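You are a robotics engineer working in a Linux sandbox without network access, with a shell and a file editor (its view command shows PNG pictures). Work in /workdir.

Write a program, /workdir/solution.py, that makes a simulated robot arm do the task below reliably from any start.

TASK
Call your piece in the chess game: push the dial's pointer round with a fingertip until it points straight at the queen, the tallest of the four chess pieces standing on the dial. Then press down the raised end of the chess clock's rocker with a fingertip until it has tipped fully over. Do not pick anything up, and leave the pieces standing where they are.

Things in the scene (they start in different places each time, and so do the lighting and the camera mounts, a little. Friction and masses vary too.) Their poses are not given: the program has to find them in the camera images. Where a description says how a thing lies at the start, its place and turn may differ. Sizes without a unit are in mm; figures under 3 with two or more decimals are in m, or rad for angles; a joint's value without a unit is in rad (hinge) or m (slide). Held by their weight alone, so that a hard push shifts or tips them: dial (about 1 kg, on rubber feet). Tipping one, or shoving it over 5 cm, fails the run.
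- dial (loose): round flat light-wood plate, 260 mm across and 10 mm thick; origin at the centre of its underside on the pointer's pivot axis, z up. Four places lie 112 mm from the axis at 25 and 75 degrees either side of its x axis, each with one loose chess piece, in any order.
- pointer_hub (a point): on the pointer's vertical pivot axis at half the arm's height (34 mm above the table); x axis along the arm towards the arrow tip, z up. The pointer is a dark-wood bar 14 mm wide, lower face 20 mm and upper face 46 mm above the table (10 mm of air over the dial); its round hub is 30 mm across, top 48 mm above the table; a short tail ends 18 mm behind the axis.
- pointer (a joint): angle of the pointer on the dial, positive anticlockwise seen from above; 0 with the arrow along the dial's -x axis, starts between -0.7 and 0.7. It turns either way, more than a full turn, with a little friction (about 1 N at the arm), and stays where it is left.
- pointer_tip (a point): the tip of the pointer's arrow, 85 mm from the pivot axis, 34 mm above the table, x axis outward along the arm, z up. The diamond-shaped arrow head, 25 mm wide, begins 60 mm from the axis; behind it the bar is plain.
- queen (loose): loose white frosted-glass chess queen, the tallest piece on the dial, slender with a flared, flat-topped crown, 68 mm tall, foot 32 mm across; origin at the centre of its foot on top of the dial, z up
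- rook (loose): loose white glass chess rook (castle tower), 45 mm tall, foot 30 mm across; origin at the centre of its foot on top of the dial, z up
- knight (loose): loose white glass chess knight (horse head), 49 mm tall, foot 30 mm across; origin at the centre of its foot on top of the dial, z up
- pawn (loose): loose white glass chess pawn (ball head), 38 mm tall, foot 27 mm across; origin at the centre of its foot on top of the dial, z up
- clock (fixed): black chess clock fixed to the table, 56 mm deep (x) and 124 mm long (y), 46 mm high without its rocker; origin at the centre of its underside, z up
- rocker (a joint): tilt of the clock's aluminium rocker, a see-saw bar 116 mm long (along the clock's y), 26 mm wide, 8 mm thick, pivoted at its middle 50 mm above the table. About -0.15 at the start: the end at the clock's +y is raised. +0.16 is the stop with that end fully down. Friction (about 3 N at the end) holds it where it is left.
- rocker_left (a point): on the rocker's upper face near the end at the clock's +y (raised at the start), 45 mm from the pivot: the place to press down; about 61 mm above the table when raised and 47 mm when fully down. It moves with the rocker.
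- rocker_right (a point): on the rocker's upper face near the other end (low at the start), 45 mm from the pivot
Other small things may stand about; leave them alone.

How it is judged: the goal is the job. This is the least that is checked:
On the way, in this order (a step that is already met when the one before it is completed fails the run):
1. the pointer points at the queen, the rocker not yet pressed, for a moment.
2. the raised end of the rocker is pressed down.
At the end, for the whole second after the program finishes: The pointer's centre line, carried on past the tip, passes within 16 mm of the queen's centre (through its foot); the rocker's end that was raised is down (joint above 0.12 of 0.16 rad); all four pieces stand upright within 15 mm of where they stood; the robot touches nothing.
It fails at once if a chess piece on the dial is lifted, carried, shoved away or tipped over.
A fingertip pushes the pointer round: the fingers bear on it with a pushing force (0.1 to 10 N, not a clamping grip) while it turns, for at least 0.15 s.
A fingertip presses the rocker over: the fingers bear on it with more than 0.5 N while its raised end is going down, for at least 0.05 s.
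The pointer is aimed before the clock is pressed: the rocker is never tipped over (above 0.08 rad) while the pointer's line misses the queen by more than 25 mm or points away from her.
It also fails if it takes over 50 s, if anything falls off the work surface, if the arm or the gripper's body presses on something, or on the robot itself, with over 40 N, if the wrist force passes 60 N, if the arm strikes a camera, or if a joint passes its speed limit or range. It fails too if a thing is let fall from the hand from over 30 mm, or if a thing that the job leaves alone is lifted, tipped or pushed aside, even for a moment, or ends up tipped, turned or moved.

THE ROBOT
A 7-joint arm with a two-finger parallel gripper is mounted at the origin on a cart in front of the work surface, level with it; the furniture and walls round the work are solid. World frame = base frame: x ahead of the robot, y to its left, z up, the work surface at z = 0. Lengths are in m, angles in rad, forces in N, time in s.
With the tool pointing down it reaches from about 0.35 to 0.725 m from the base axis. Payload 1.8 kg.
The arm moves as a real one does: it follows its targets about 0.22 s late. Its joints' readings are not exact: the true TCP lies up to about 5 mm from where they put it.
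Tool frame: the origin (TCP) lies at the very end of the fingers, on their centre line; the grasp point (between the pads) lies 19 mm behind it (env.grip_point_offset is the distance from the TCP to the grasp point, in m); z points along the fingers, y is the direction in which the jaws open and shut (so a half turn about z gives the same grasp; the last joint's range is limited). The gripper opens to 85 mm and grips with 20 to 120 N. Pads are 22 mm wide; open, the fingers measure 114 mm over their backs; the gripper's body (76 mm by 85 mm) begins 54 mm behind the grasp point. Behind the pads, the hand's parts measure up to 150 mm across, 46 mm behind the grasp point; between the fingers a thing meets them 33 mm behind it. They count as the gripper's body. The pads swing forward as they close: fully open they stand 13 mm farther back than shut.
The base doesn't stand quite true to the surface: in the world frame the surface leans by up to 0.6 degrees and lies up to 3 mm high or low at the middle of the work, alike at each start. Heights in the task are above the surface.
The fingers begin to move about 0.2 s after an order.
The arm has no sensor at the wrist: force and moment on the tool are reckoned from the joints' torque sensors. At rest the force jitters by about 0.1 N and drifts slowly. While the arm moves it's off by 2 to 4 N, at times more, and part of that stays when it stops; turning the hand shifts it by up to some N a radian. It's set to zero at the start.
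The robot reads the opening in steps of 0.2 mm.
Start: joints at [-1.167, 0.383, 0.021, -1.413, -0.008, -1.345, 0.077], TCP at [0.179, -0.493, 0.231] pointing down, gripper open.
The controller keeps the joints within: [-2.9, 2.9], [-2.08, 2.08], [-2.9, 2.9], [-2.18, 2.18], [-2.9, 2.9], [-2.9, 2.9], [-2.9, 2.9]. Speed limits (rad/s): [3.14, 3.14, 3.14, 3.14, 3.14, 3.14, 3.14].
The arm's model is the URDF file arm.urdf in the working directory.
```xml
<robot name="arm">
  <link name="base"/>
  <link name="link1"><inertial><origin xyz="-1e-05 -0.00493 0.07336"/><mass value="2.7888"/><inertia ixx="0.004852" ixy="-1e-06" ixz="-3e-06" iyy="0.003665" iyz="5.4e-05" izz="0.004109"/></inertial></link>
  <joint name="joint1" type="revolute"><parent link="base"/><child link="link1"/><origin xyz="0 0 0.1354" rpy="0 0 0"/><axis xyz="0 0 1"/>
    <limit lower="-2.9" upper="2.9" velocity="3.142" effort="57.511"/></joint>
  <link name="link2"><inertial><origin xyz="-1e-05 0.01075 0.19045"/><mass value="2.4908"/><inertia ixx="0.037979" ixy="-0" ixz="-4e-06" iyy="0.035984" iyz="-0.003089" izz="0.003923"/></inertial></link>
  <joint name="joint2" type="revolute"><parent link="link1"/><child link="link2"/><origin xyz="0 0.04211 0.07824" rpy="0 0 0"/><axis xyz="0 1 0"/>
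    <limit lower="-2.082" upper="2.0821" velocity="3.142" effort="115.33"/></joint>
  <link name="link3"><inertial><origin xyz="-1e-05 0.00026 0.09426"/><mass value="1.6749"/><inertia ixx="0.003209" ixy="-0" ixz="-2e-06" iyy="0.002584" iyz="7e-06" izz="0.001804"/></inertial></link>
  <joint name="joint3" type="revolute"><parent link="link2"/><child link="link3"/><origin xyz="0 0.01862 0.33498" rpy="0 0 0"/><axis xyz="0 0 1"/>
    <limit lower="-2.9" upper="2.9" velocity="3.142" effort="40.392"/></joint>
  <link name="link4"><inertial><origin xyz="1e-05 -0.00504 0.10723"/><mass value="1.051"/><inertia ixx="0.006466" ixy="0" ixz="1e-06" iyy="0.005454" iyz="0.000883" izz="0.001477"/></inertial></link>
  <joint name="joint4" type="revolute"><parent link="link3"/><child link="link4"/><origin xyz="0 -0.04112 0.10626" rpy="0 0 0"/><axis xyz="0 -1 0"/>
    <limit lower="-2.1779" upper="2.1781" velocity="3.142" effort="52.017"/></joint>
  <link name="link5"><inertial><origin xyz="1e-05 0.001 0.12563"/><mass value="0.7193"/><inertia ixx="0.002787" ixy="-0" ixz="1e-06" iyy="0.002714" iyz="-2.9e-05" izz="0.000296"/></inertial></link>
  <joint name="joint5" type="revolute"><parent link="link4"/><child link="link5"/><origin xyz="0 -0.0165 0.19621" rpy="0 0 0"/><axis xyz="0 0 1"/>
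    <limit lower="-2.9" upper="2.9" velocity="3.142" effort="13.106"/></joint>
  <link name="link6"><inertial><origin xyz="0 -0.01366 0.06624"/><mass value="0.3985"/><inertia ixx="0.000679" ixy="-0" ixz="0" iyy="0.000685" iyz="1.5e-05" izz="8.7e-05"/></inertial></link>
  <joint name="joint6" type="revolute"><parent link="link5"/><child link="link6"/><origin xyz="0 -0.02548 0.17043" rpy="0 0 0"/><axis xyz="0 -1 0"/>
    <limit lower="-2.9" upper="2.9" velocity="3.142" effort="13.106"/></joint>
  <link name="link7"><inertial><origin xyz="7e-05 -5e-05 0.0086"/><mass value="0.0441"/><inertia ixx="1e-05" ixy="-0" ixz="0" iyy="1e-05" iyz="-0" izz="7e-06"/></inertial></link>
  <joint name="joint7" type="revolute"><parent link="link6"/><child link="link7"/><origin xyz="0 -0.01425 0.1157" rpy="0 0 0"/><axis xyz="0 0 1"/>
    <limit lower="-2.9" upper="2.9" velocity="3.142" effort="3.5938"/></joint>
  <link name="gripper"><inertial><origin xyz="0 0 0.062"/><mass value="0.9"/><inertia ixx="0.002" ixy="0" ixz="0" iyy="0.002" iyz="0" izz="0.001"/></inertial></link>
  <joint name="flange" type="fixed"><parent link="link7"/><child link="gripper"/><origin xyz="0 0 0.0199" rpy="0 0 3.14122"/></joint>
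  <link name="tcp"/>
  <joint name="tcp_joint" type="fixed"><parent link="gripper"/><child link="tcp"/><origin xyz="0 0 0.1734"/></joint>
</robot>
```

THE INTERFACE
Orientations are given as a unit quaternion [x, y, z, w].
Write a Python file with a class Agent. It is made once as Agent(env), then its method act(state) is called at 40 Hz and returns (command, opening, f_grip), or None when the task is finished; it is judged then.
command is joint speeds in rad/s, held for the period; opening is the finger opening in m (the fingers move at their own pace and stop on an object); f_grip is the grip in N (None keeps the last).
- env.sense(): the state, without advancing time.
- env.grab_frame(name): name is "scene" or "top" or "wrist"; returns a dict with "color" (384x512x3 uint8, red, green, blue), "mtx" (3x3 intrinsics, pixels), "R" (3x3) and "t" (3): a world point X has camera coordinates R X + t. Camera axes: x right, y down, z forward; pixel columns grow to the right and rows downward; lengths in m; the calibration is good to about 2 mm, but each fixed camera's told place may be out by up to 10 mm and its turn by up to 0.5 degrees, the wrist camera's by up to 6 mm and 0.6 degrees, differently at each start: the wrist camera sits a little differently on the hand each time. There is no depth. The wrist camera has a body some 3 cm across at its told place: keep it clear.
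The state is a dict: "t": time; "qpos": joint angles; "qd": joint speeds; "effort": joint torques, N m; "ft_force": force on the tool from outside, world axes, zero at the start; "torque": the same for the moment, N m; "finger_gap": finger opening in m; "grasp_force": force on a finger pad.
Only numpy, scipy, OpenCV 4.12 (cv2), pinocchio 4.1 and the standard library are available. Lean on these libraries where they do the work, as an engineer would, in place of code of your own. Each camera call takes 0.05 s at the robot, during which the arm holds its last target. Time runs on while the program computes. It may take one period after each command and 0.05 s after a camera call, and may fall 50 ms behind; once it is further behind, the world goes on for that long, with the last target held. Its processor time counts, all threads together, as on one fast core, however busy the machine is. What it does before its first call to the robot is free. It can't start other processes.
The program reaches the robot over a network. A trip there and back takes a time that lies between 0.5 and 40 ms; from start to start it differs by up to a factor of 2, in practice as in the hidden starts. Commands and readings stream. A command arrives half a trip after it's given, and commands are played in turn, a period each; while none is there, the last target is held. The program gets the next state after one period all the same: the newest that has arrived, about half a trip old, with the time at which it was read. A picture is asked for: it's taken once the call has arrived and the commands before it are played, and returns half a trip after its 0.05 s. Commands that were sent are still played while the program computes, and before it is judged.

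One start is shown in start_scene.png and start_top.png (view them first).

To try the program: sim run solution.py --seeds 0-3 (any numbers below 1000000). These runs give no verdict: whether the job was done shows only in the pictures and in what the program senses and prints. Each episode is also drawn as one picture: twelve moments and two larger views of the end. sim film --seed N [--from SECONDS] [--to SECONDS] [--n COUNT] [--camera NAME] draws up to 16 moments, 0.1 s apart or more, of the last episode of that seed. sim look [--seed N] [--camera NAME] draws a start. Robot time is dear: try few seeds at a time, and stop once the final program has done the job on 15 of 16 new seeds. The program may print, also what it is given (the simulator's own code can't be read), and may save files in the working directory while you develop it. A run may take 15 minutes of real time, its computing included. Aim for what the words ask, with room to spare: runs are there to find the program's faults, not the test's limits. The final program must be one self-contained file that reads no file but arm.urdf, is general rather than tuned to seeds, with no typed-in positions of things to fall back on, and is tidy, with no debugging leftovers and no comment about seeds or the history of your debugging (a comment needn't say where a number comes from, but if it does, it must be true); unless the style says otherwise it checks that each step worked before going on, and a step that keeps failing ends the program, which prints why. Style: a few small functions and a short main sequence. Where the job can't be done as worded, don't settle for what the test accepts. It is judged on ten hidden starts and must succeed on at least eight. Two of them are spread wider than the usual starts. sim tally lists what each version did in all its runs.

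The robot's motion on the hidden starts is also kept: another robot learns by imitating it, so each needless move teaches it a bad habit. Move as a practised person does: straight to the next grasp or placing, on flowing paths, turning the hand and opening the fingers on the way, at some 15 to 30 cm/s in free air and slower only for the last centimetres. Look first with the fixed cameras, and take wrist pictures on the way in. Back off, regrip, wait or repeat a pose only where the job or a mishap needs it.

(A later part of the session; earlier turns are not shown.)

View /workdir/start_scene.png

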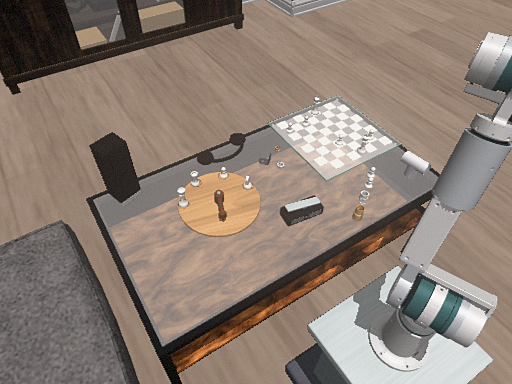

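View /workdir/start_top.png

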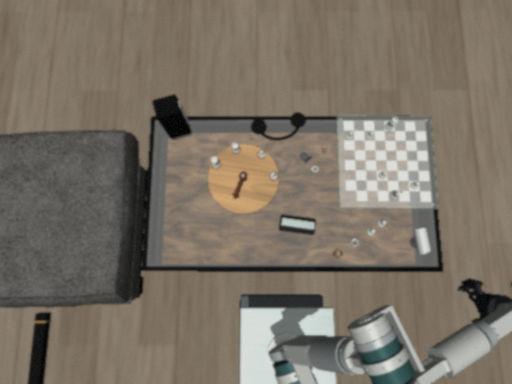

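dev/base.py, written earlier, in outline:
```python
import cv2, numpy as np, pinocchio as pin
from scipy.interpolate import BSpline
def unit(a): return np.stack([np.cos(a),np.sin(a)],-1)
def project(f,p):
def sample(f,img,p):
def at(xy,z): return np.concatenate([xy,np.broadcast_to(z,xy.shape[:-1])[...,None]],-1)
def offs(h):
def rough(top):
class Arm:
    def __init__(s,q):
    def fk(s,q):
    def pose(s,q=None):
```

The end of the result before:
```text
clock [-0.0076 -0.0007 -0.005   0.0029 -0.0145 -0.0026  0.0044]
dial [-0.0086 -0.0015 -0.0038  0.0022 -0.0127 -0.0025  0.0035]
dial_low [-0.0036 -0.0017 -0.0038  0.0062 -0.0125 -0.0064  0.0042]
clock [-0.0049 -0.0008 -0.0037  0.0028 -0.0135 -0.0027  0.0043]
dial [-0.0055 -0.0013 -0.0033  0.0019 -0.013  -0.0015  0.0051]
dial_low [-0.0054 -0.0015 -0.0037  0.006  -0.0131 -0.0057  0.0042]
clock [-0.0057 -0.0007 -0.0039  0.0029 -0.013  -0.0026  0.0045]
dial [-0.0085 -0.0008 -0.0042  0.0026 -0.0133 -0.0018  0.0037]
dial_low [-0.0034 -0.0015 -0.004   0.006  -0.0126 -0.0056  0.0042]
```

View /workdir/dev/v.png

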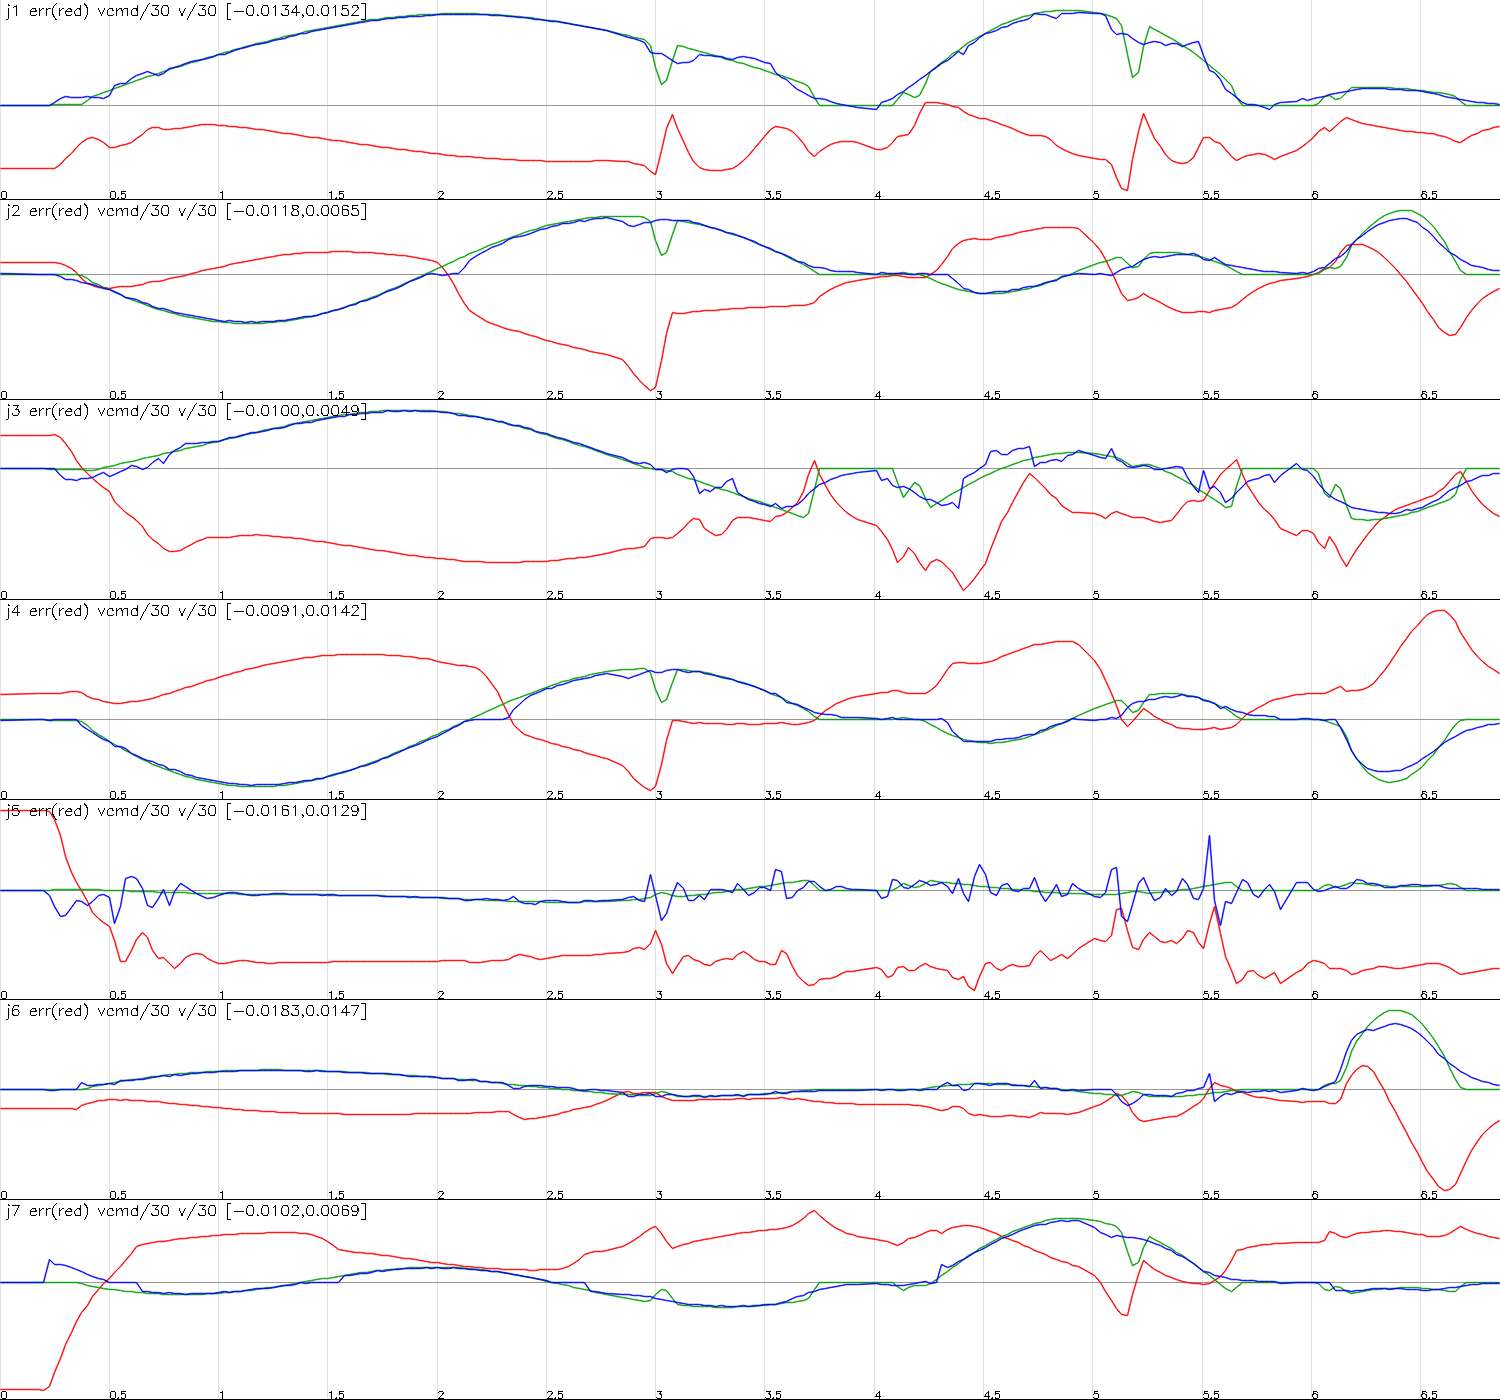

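```bash
cd /workdir; cat > dev/t4.py <<'E'
import sys,pickle,glob; sys.path.insert(0,'dev')
from base import *
rows=[]
for f in sorted(glob.glob('data/h*')):
    P,L=pickle.load(open(f,'rb')); dial,_,(_,clock,cy)=rough(P[0][1]); r=[]
    for i,h in((1,40),(3,100),(4,100),(5,100)):
        fr=P[i][1]; u=project(fr,np.r_[clock,.04]); 
        c=cv2.getRectSubPix(fr['color'],(2*h,int(1.5*h)),(float(u[0]),float(u[1]))); c=cv2.resize(c,(500,375),interpolation=cv2.INTER_CUBIC)
        r.append((255*(c/255)**.55).astype(np.uint8))
    rows.append(np.hstack(r))
cv2.imwrite('dev/v.png',np.vstack(rows)[...,::-1])
from scipy.optimize import minimize
t=np.array([s['t'] for s,q in L]); Q=np.array([s['qpos'] for s,q in L]); C=np.array([q for s,q in L])
tt=np.arange(0,t[-1],.005)
from scipy.signal import lfilter
for d in (0,.025,.05,.075,.1,.125,.15):
  o=[]
  for tau in (.075,.1,.125,.15,.175,.2,.225):
    c=np.stack([np.interp(tt-d,t,C[:,j]) for j in range(7)],1); a=.005/tau
    m=lfilter([a],[1,a-1],c-c[0],axis=0)+c[0]; m=np.stack([np.interp(t,tt,m[:,j]) for j in range(7)],1)
    o.append((Q-m)[t>1].std(0).mean()*1e3)
  print(d,np.round(o,2))
E
python dev/t4.py; mkdir -p looks; for s in $(seq 100 159); do for c in top scene; do p=$(sim look --seed $s --camera $c | awk '{print $2}'); mv $p looks/${s}_$c.png; done; done; ls looks | wc -l
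```

View /workdir/dev/v.png

```text
0 [14.93 12.78 10.69  8.72  6.92  5.42  4.45]
0.025 [12.79 10.64  8.57  6.64  4.95  3.78  3.57]
0.05 [10.64  8.5   6.46  4.61  3.21  2.91  3.83]
0.075 [8.5  6.38 4.4  2.78 2.38 3.44 5.03]
0.1 [6.38 4.32 2.52 2.02 3.21 4.91 6.7 ]
0.125 [4.33 2.47 1.93 3.15 4.91 6.75 8.57]
0.15 [ 2.58  2.06  3.22  4.99  6.86  8.72 10.52]
120
```

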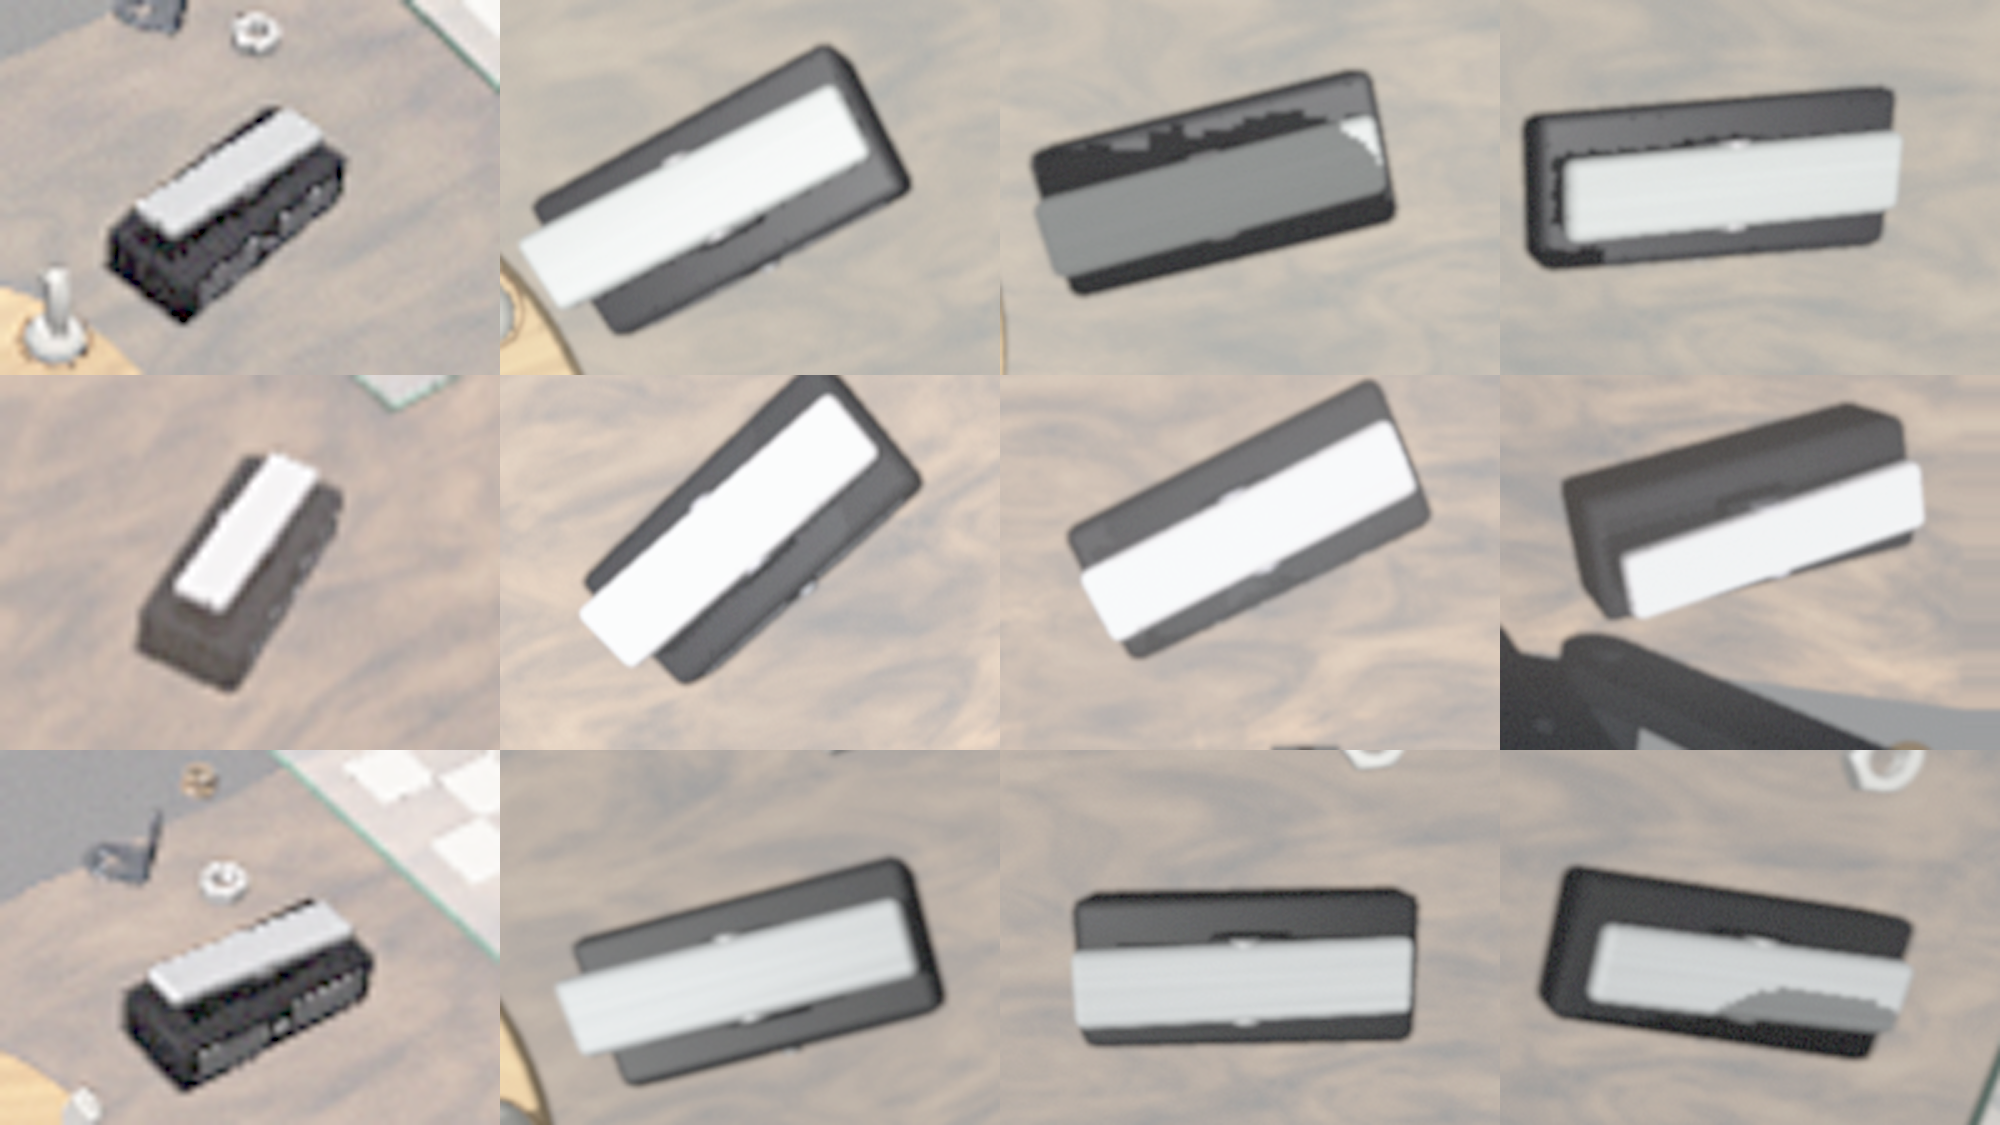

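```bash
cd /workdir; cat > solution.py <<'E'
"""Push the dial's pointer round to the queen, then press the chess clock.

The fixed cameras give the layout. Wrist pictures taken on the move refine it and check each step.
Both pushes are made with the closed fingers pointing down.
"""
import cv2
import numpy as np
import pinocchio as pin
from scipy.interpolate import BSpline
from scipy.optimize import least_squares

# The things (m, rad); heights are above the table.
DIAL_RADIUS, DIAL_TOP = 0.130, 0.010
PLACE_RADIUS, PLACE_ANGLES = 0.112, np.radians([-75, -25, 25, 75])
QUEEN_TOP, QUEEN_FOOT, CROWN_RADIUS = 0.078, 0.016, 0.009
BAR_HALF, BAR_BOTTOM, BAR_TOP = 0.007, 0.020, 0.046
CLOCK_HALF, CLOCK_TOP = np.array([0.028, 0.062]), 0.046
ROCKER_HALF, ROCKER_PIVOT, ROCKER_SKIN = np.array([0.013, 0.058]), 0.050, 0.004
ROCKER_STOP = 0.16

# The hand.
PAD_HALF, PAD_THICKNESS, OPEN_SETBACK = 0.011, 0.0075, 0.013
# Outline of the closed hand in the wrist picture, in pixels from the fingertips, with a margin.
HAND_OUTLINE = np.array([(-22, -5), (22, -5), (52, 38), (95, 38), (330, 150), (330, 300),
                         (-330, 300), (-330, 160), (-80, 38), (-42, 38), (-36, 6)])

# The motion.
PERIOD, DELAY, LAG = 0.025, 0.125, 0.125  # the arm follows with a delay and a first-order lag
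FAST, BRISK, PUSH, SLOW, CREEP, ACCELERATION = 0.28, 0.16, 0.09, 0.04, 0.012, 0.6
PUSH_RADIUS, PUSH_HEIGHT, CLEAR_HEIGHT = 0.047, 0.031, 0.125
PRESS_ARM, PRESS_FORCE, FORCE_LIMIT = 0.045, 8.0, 25.0
AIM_TOLERANCE = np.radians(4)
ATTEMPTS = 3


class Failure(Exception):
    """A step cannot be completed."""


# ---------------------------------------------------------------- geometry

def unit(angle):
    return np.stack([np.cos(angle), np.sin(angle)], -1)


def heading(vector):
    return np.arctan2(vector[1], vector[0])


def wrap(angle):
    return (angle + np.pi) % (2 * np.pi) - np.pi


def lift(xy, z):
    return np.concatenate([xy, np.broadcast_to(z, xy.shape[:-1])[..., None]], -1)


def circle(radius, count):
    """Points on a circle and their outward normals."""
    normals = unit(np.linspace(0, 2 * np.pi, count, endpoint=False))
    return radius * normals, normals


def sides(*segments, count=12):
    """Points along anticlockwise outline segments, short of their ends, and their outward normals."""
    start, end = np.array(segments, float).transpose(1, 0, 2)
    along = end - start
    points = start[:, None] + np.linspace(0.15, 0.85, count)[:, None] * along[:, None]
    normals = along[:, ::-1] * [1, -1] / np.linalg.norm(along, axis=1, keepdims=True)
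    return points.reshape(-1, 2), np.repeat(normals, count, 0)


def rectangle(half):
    corners = half * [(1, -1), (1, 1), (-1, 1), (-1, -1)]
    return sides(*zip(corners, np.roll(corners, -1, 0)))


def silhouette(shape, bottom, top, origin, rotation, eye):
    """Outline of an extruded shape seen from above: the lower edge of the walls that face the eye,
    the upper edge of the others. Returns world points and outward directions."""
    points, normals = shape
    outward = lift(normals, 0) @ rotation.T
    facing = ((eye - origin - lift(points, top) @ rotation.T) * outward).sum(1) > 0
    return origin + lift(points, np.where(facing, bottom, top)) @ rotation.T, outward


def turn(yaw, roll=0.0):
    return pin.rpy.rpyToMatrix(roll, 0.0, yaw)


# ---------------------------------------------------------------- pictures

class Picture:
    """A camera frame with maps that shadows hardly change: wood (both kinds), and the red pointer."""

    def __init__(self, frame, shift=0.0):
        self.mtx, self.R, self.t = frame["mtx"], frame["R"], frame["t"] + shift
        self.eye = -self.R.T @ self.t
        r, g, b = cv2.split(np.log(cv2.GaussianBlur(frame["color"].astype(np.float32), (3, 3), 0.6) + 8))
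        self.wood, self.red, self.light = g - b, r - g, b

    def project(self, points):
        pixels = (points @ self.R.T + self.t) @ self.mtx.T
        return pixels[..., :2] / pixels[..., 2:]

    def sample(self, image, points):
        """Values at a 2-D array of world points; NaN where they cannot be seen."""
        pixels = self.project(points).astype(np.float32)
        return cv2.remap(image, pixels, None, cv2.INTER_LINEAR, borderValue=np.nan)

    def hide(self, polygon):
        for image in (self.wood, self.red, self.light):
            cv2.fillPoly(image, [polygon.astype(np.int32)], np.nan)


def match(picture, image, height, centre, reach, templates):
    """Best place of any template on a level plane near centre: (xy, template index, correlation)."""
    rim = len(templates[0]) // 2
    grid = centre + plan_grid(np.add(reach, rim * 0.004))
    plan = picture.sample(image, lift(grid, height))
    plan = np.nan_to_num(plan, nan=np.nanmedian(image[::8, ::8]))
    scores = np.array([cv2.matchTemplate(plan, t.astype(np.float32), cv2.TM_CCOEFF_NORMED) for t in templates])
    index, i, j = np.unravel_index(scores.argmax(), scores.shape)
    return grid[i + rim, j + rim], index, scores.max()


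def plan_grid(half):
    """Offsets of a level grid, 4 mm apart."""
    axes = [np.arange(-n, n + 1) * 0.004 for n in np.round(np.broadcast_to(half, 2) / 0.004)]
    return np.stack(np.meshgrid(*axes, indexing="ij"), -1)


def fit(picture, image, outline, guess, reaches, contrast):
    """Move outline(parameters) onto the edges where the image falls outward, searching ever nearer.
    Returns the parameters and the number of outline points that lie on an edge."""
    parameters, support = np.array(guess, float), 0
    for reach in reaches:
        points, outward = outline(parameters)
        across = picture.project(points + np.cross([0, 0, 1e-3], outward)) - picture.project(points)
        across = across[:, ::-1] * [1, -1] / np.linalg.norm(across, axis=1, keepdims=True)
        step = 0.5 * np.linalg.norm(points[0] - picture.eye) / picture.mtx[0, 0]
        offsets = np.arange(-np.ceil(reach / step) - 3, np.ceil(reach / step) + 4) * step
        profile = picture.sample(image, points[:, None] + offsets[:, None] * outward[:, None])
        fall = np.nan_to_num(profile[:, :-6] - profile[:, 6:])
        strong = fall.max(1) > contrast
        if strong.sum() < 3 * len(parameters):
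            return parameters, 0
        near_peak = abs(np.arange(fall.shape[1]) - fall.argmax(1)[:, None]) <= 3
        weights = np.maximum(fall - 0.5 * fall.max(1, keepdims=True), 1e-9) * near_peak
        edges = picture.project(points + (weights @ offsets[3:-3] / weights.sum(1))[:, None] * outward)
        result = least_squares(lambda p: ((picture.project(outline(p)[0]) - edges) * across).sum(1)[strong],
                               parameters, loss="cauchy", f_scale=max(0.6, reach / step / 10),
                               x_scale="jac", ftol=1e-3, max_nfev=8)
        parameters, support = result.x, int((abs(result.fun) < 1.2).sum())
    return parameters, support


# ---------------------------------------------------------------- finding the things

def find_dial(picture, centre, reach):
    """Centre of the dial's underside. Its apparent size gives the height."""
    disc = np.linalg.norm(plan_grid(DIAL_RADIUS + 0.02), axis=-1) < DIAL_RADIUS
    xy, _, _ = match(picture, picture.wood, DIAL_TOP, centre, reach, [disc])
    rim = circle(DIAL_RADIUS, 90)
    dial, support = fit(picture, picture.wood, lambda p: silhouette(rim, 0, DIAL_TOP, p, np.eye(3), picture.eye),
                        [*xy, 0], (0.025, 0.005), 0.12)
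    if support < 20:
        raise Failure("cannot find the dial")
    return dial


def find_places(picture, dial):
    """World bearings of the four places: the turn of the dial at which the feet hide the most wood."""
    degrees = np.arange(360)
    foot = np.vstack([circle(radius, 12)[0] for radius in (0.006, 0.011, 0.014)])
    feet = PLACE_RADIUS * unit(np.radians(degrees))[:, None] + foot
    wood = picture.sample(picture.wood, dial + lift(feet, DIAL_TOP + 0.003)).mean(1)
    total = sum(np.roll(wood, -round(angle)) for angle in np.degrees(PLACE_ANGLES))
    return wrap(np.radians(np.nanargmin(total))) + PLACE_ANGLES


def crown_scores(picture, dial, places):
    """For each place, how much a patch at the height of the queen's crown outshines the air beside it."""
    scores = []
    for place in places:
        crown = dial + lift(PLACE_RADIUS * unit(place), QUEEN_TOP)
        beyond = unit(heading(crown - picture.eye) + np.linspace(-1.6, 1.6, 12))
        inside, outside = picture.sample(picture.light, crown + lift(
            np.array([circle(0.5 * CROWN_RADIUS, 12)[0], 2.1 * CROWN_RADIUS * beyond]), 0))
        scores.append(np.percentile(inside, 30) - np.median(outside))
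    return np.array(scores)


def find_queen(picture, dial, places):
    scores = crown_scores(picture, dial, places)
    second, best = np.sort(scores)[-2:]
    if not best - second > 0.05:
        raise Failure("cannot tell which piece is the queen")
    return places[scores.argmax()]


def find_pointer(picture, dial):
    """The pointer's bearing and the hub's position, or None if too little of it shows."""
    angles = np.radians(np.arange(0, 360, 2))
    rays = unit(angles)[:, None] * np.linspace(0.025, 0.075, 20)[:, None]
    red = picture.sample(picture.red, dial + lift(rays, 0.5 * (BAR_BOTTOM + BAR_TOP)))
    guess = angles[np.nan_to_num(red).mean(1).argmax()]
    bar = sides([(0.012, -BAR_HALF), (0.064, -BAR_HALF)], [(0.064, BAR_HALF), (0.012, BAR_HALF)], count=16)
    head = sides([(0.0725, -0.0125), (0.085, 0)], [(0.085, 0), (0.0725, 0.0125)], count=6)
    hub = [part[4:-3] for part in circle(0.015, 24)]
    shape = [np.vstack(parts) for parts in zip(bar, head, hub)]
    (x, y, angle), support = fit(
        picture, picture.red,
        lambda p: silhouette(shape, BAR_BOTTOM, BAR_TOP, np.r_[p[:2], dial[2]], turn(p[2]), picture.eye),
        [*dial[:2], guess], (0.007, 0.003), 0.08)
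    return (angle, np.array([x, y, dial[2]])) if support >= 18 else None


def queen_bearing(picture, hub, guess):
    """Bearing of the queen's foot from the hub; the guess if too little of the foot shows."""
    foot = circle(QUEEN_FOOT, 40)
    (bearing,), support = fit(
        picture, -picture.wood,
        lambda p: silhouette(foot, DIAL_TOP, DIAL_TOP + 0.003, hub + lift(PLACE_RADIUS * unit(p[0]), 0),
                             np.eye(3), picture.eye),
        [guess], (0.008, 0.003), 0.12)
    return bearing if support >= 10 else guess


def spot_clock(picture, centre, reach, yaws):
    """Rough place and turn of the clock: a light bar between dark flanks."""
    templates = []
    for yaw in yaws:
        local = abs(plan_grid(0.072) @ turn(yaw)[:2, :2])
        templates.append(2.0 * (local < ROCKER_HALF).all(-1) - (local < CLOCK_HALF).all(-1))
    xy, index, score = match(picture, picture.light, ROCKER_PIVOT, centre, reach, templates)
    if score < 0.35:
        raise Failure("cannot find the clock")
    return np.array([*xy, 0.0, yaws[index]])


def find_clock(picture, guess):
    """The clock's (x, y, z, yaw), and the rocker's tilt: positive with the clock's +y end down."""
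    body, rocker = rectangle(CLOCK_HALF), rectangle(ROCKER_HALF)

    def outline(p):
        dark, outward = silhouette(body, 0, CLOCK_TOP, p[:3], turn(p[3]), picture.eye)
        light, inward = silhouette(rocker, -ROCKER_SKIN, ROCKER_SKIN, p[:3] + [0, 0, ROCKER_PIVOT],
                                   turn(p[3], -p[4]), picture.eye)
        return np.vstack([dark, light]), np.vstack([-outward, inward])

    pose, support = fit(picture, picture.light, outline, [*guess, 0], (0.010, 0.004, 0.002), 0.25)
    if support < 30:
        raise Failure("cannot make out the clock's rocker")
    return pose[:4], pose[4]


def wrist_shift(frame, tool, gap):
    """Error of the wrist camera's told place, in camera axes, from where the open pads appear."""
    picture = Picture(frame)
    upright = tool.rotation @ turn(0, np.pi)
    x, inner, outer = PAD_HALF, gap / 2, gap / 2 + PAD_THICKNESS
    pads = sides([(-x, inner), (x, inner)], [(x, -inner), (-x, -inner)],
                 [(x, inner), (x, outer)], [(x, -outer), (x, -inner)], count=8)
    offset, support = fit(
        picture, -picture.light,
        lambda p: silhouette(pads, OPEN_SETBACK, OPEN_SETBACK, tool.translation + p, upright, picture.eye),
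        np.zeros(3), (0.009, 0.006, 0.002), 0.15)
    if support < 16:
        raise Failure("cannot see the fingertips in the wrist picture")
    return picture.R @ offset
E
cat > dev/tv.py <<'E'
import sys,pickle,glob,time; sys.path.insert(0,'.')
import solution as S, numpy as np, cv2
from solution import *
sys.path.insert(0,'dev'); import base
np.set_printoptions(precision=4,suppress=True,linewidth=160)
_fit=S.fit; DRAW=[]; SUP=[]
def fit2(picture,image,outline,guess,reaches,contrast):
    t=time.process_time(); p,s=_fit(picture,image,outline,guess,reaches,contrast); DRAW.append(picture.project(outline(p)[0])); SUP.append((s,round((time.process_time()-t)*1e3))); return p,s
S.fit=fit2
def tile(fr,size=(500,375),pad=15,gamma=.7):
    U=np.vstack(DRAW); lo=np.maximum(U.min(0)-pad,0); hi=np.minimum(U.max(0)+pad,[511,383]); k=min(size[0]/(hi-lo)[0],size[1]/(hi-lo)[1])
    I=cv2.warpAffine(fr['color'],np.array([[k,0,-k*lo[0]],[0,k,-k*lo[1]]]),size,flags=cv2.INTER_CUBIC); I=(255*(I/255)**gamma).astype(np.uint8)
    for u in (U-lo)*k: cv2.circle(I,tuple(int(round(v)) for v in u),1,(0,255,0),-1)
    DRAW.clear(); SUP.clear(); return I[...,::-1]
if __name__=='__main__':
  rows=[]
  for f in sorted(glob.glob('data/h*')):
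    P,L=pickle.load(open(f,'rb')); fr=[p[1] for p in P]; a=base.Arm(P[2][2]['qpos']); r=[]
    sh=wrist_shift(fr[2],a.fk(a.q),P[2][2]['finger_gap']); print(f,'shift',sh,SUP); r.append(tile(fr[2]))
    sc=Picture(fr[1]); d=find_dial(sc,[.55,0],[.3,.5]); pl=find_places(sc,d); print('scene',d,np.degrees(pl[0])+75,crown_scores(sc,d,pl),find_pointer(sc,d),SUP); r.append(tile(fr[1]))
    q=find_queen(sc,d,pl)
    c0=spot_clock(Picture(fr[0]),[.55,0],[.3,.5],np.radians(np.arange(-90,90,7.5))); print('top',c0)
    for i in (3,4,5,6,7):
        w=Picture(fr[i],sh); T=a.fk(P[i][2]['qpos']); tip=w.project(T.act(np.array([PAD_HALF,0,0]))); w.hide(tip+HAND_OUTLINE)
        if i<6:
          try: print(P[i][0],'clock',find_clock(w,spot_clock(w,c0[:2],.036,[c0[3]])),SUP)
          except Failure as e: print(e)
          if i==4: r.append(tile(fr[i]))
          DRAW.clear(); SUP.clear()
        if i>=5:
          dd=find_dial(w,d[:2],.04); p=find_pointer(w,dd); print(P[i][0],'dial',dd,p,q,queen_bearing(w,p[1],q),SUP)
          DRAW.append(tip+HAND_OUTLINE[[0,1,2,3,8,9,10]]);
          t=tile(fr[i])
          if i==7: r.append(t)
    rows.append(np.hstack(r))
  cv2.imwrite('dev/v.png',np.vstack(rows))
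E
python dev/tv.py
```

View /workdir/dev/v.png

```text
data/h002.pkl shift [-0.0004  0.0018 -0.0034] [(23, 8)]
scene [ 0.482   0.208  -0.0026] 6.0 [-0.0188  0.4959 -0.0112 -0.017 ] (np.float64(2.949283104624217), array([ 0.4841,  0.207 , -0.0026])) [(81, 5), (61, 4)]
top [ 0.53   -0.016   0.      0.2618]
moving clock (array([ 0.5325, -0.0039, -0.0014,  0.2478]), np.float64(-0.29072997564681285)) [(52, 10)]
clock clock (array([ 0.5315, -0.0054, -0.0054,  0.2315]), np.float64(-0.031694190791697496)) [(59, 10)]
moving clock (array([ 0.5331, -0.0104, -0.0103,  0.2336]), np.float64(-0.09978150318830653)) [(70, 10)]
moving dial [ 0.4745  0.2121 -0.0011] (np.float64(2.961984989838672), array([ 0.4751,  0.2114, -0.0011])) -0.33161255787892246 -0.31243007998268363 [(81, 3), (24, 4), (25, 3)]
dial dial [ 0.4748  0.2116 -0.0019] (np.float64(2.9777592548946203), array([ 0.4767,  0.2126, -0.0019])) -0.33161255787892246 -0.33791818267629165 [(60, 4), (34, 5), (31, 3)]
dial_low dial [ 0.4754  0.2113 -0.0017] (np.float64(2.9764761936056434), array([ 0.4767,  0.2123, -0.0017])) -0.33161255787892246 -0.3387780163349196 [(47, 4), (33, 4), (22, 2)]
data/h003.pkl shift [-0.0006 -0.0011  0.0032] [(24, 7)]
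scene [ 0.5493  0.2371 -0.0019] -27.999999999999986 [-0.0041 -0.0277  0.7049  0.1289] (np.float64(2.8530019270761695), array([ 0.5511,  0.2358, -0.0019])) [(76, 5), (53, 4)]
top [ 0.442  -0.044   0.      0.3927]
moving clock (array([ 0.4512, -0.0406, -0.0026,  0.4561]), np.float64(-0.1814815863709403)) [(67, 11)]
clock clock (array([ 0.4507, -0.0414, -0.0026,  0.4478]), np.float64(-0.06982104384082599)) [(67, 10)]
moving clock (array([ 0.4482, -0.0511, -0.0102,  0.456 ]), np.float64(-0.09248187291048969)) [(63, 10)]
moving dial [ 0.5468  0.2422 -0.0018] (np.float64(2.857858201064016), array([ 0.5473,  0.2403, -0.0018])) -0.05235987755982968 -0.05235987755982968 [(54, 4), (30, 4), (0, 0)]
dial dial [ 0.5479  0.2414 -0.0016] (np.float64(2.9022191390236496), array([ 0.5487,  0.2432, -0.0016])) -0.05235987755982968 -0.07395961132921268 [(59, 4), (35, 5), (10, 2)]
dial_low dial [ 0.5482  0.2412 -0.0014] (np.float64(2.8977366999481937), array([ 0.549 ,  0.2428, -0.0014])) -0.05235987755982968 -0.05235987755982968 [(47, 4), (35, 4), (0, 0)]
data/h004.pkl shift [0.0003 0.0057 0.0005] [(28, 7)]
scene [ 0.5466  0.187  -0.0122] -27.999999999999986 [ 0.007  -0.0212  0.5188  0.0524] (np.float64(3.1674806586406925), array([ 0.5485,  0.1851, -0.0122])) [(75, 5), (59, 4)]
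top [ 0.562 -0.056  0.     0.   ]
moving clock (array([ 0.5569, -0.0538, -0.0078,  0.012 ]), np.float64(-0.23308201214458651)) [(58, 11)]
clock clock (array([ 0.5548, -0.0554, -0.0041,  0.0177]), np.float64(-0.0836858948366344)) [(67, 9)]
cannot make out the clock's rocker
moving dial [ 0.5443  0.1834 -0.0027] (np.float64(3.2284735486971905), array([ 0.5431,  0.1833, -0.0027])) -0.05235987755982968 -0.025103023274407492 [(78, 5), (30, 5), (17, 3)]
dial dial [ 0.5448  0.1819 -0.0019] (np.float64(3.210705957925759), array([ 0.5456,  0.1837, -0.0019])) -0.05235987755982968 -0.04999524945156039 [(71, 5), (37, 4), (30, 2)]
dial_low dial [ 0.545   0.1823 -0.0018] (np.float64(3.2222398632288787), array([ 0.543 ,  0.182 , -0.0018])) -0.05235987755982968 -0.05235987755982968 [(50, 5), (24, 5), (8, 2)]
```

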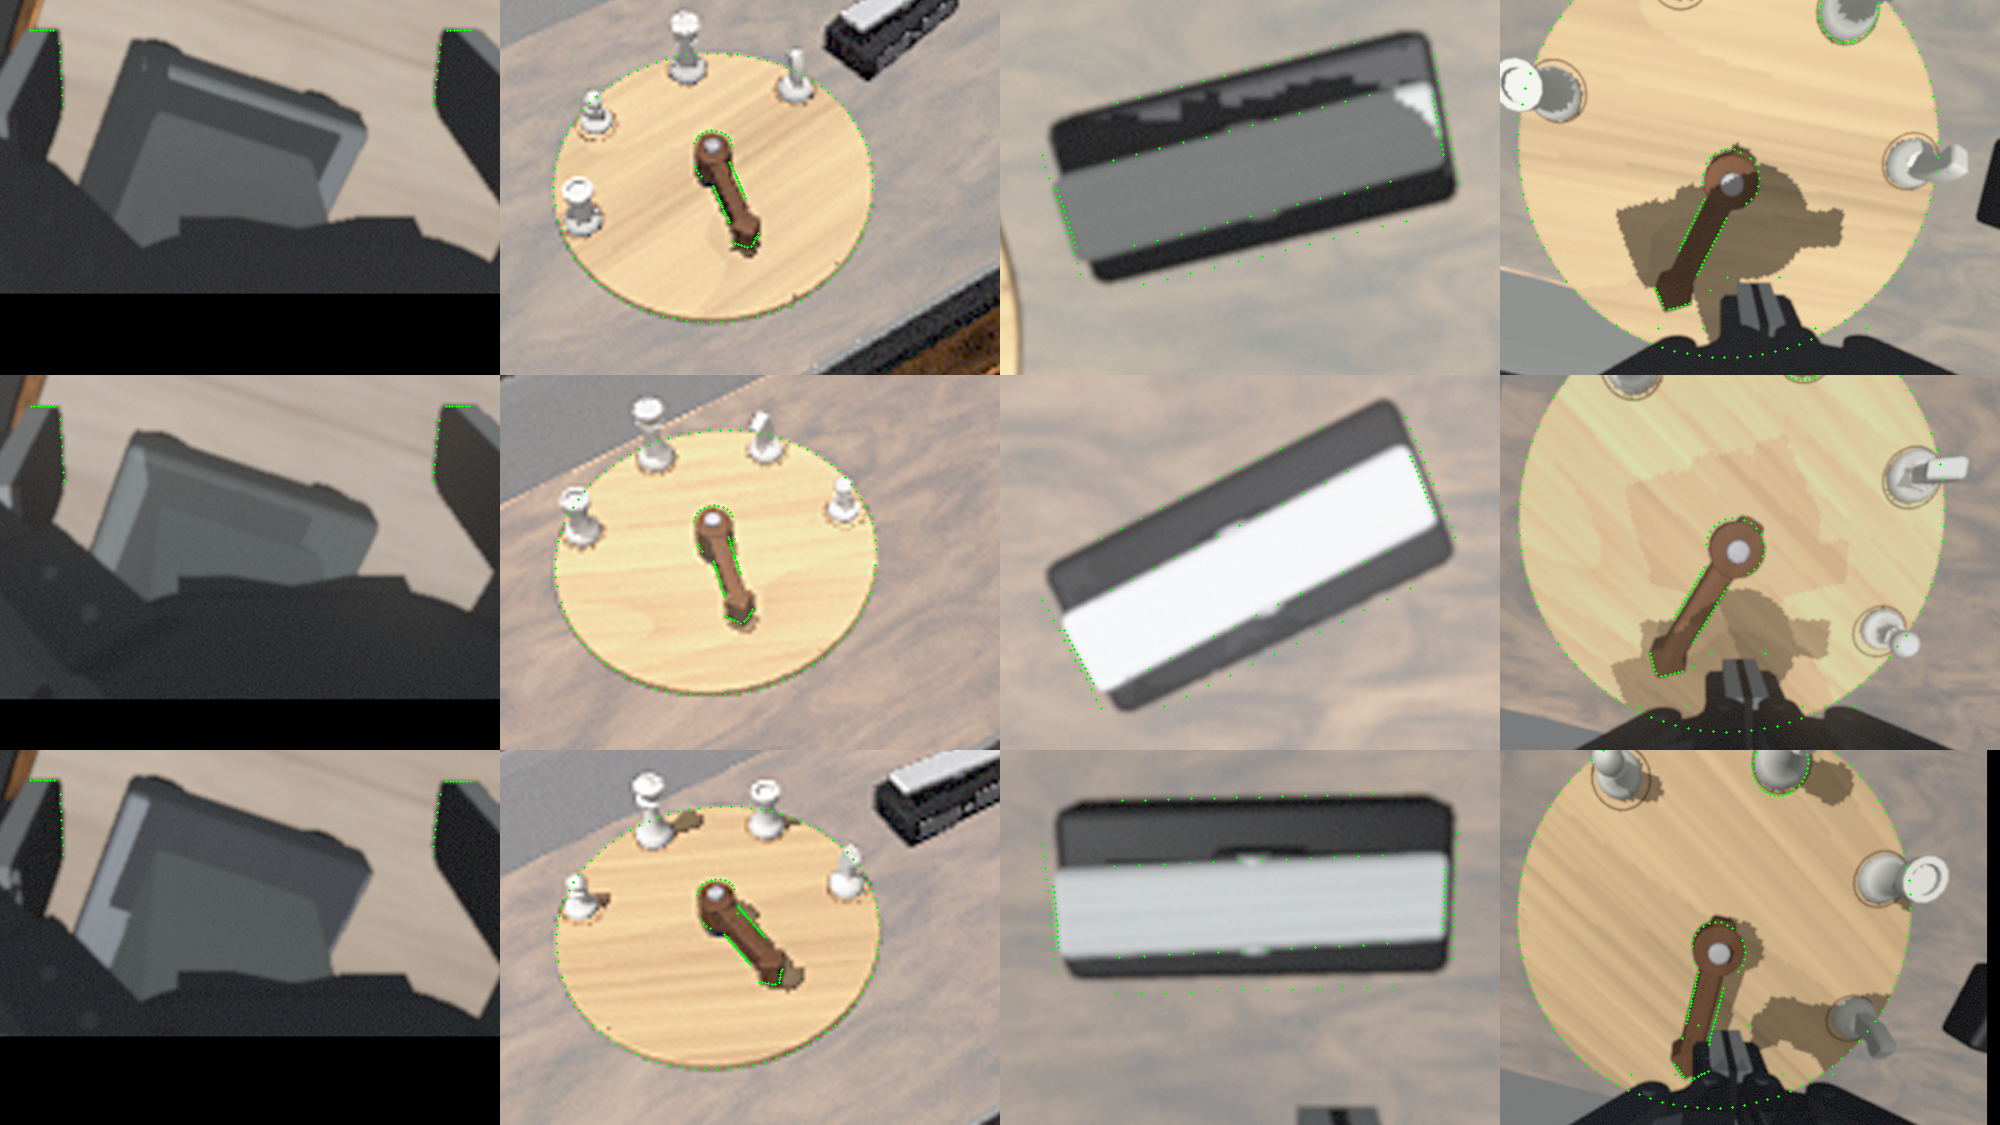

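```bash
cd /workdir; python - <<'E'
import re
s=open('solution.py').read()
s=s.replace('''        r, g, b = cv2.split(np.log(cv2.GaussianBlur(frame["color"].astype(np.float32), (3, 3), 0.6) + 8))
        self.wood, self.red, self.light = g - b, r - g, b
''','''        r, g, b = cv2.split(cv2.GaussianBlur(frame["color"].astype(np.float32), (3, 3), 0.6) + 8)
        self.wood, self.red, self.light = np.log(g / b), np.log(r / g), b
''')
s=s.replace("(0.010, 0.004, 0.002), 0.25)","(0.010, 0.004, 0.002), 15)").replace("(0.009, 0.006, 0.002), 0.15)","(0.009, 0.006, 0.002), 15)")
s=s.replace("np.percentile(inside, 30) - np.median(outside)","np.log(np.percentile(inside, 30) / np.median(outside))")
open('solution.py','w').write(s)
E
cat > dev/t5.py <<'E'
import sys; sys.path.insert(0,'dev')
from tv import *
rows=[]
for f,c in zip(sorted(glob.glob('data/h*')),[(.5315,-.005,.235),(.451,-.041,.45),(.555,-.055,.015)]):
    P,L=pickle.load(open(f,'rb')); fr=[p[1] for p in P]; a=base.Arm(P[2][2]['qpos']); r=[]
    sh=wrist_shift(fr[2],a.fk(a.q),P[2][2]['finger_gap']); print(sh,SUP); SUP.clear()
    for i in (3,4,5):
        w=Picture(fr[i],sh)
        g=np.stack(np.meshgrid(np.linspace(.05,-.05,400),np.linspace(.08,-.08,640),indexing='ij'),-1)
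        I=w.sample(fr[i]['color'].astype(np.float32),lift(c[:2]+g@turn(c[2])[:2,:2].T,.044)); I=(255*(np.nan_to_num(I)/255)**.55).astype(np.uint8)
        for k in range(0,640,40): I[::8,k]=(255,0,0)
        for k in range(0,400,40): I[k,::8]=(255,0,0)
        cv2.putText(I,str((turn(c[2]).T@(w.eye-[c[0],c[1],0])).round(3)),(5,20),0,.6,(0,0,255),2)
        r.append(I)
    rows.append(np.hstack(r))
cv2.imwrite('dev/v.png',np.vstack(rows)[...,::-1])
E
python dev/t5.py
```

View /workdir/dev/v.png

```text
[-0.0003  0.0016 -0.0028] [(29, 7)]
[-0.0005 -0.0013  0.0038] [(30, 6)]
[0.0003 0.0058 0.0014] [(32, 7)]
```

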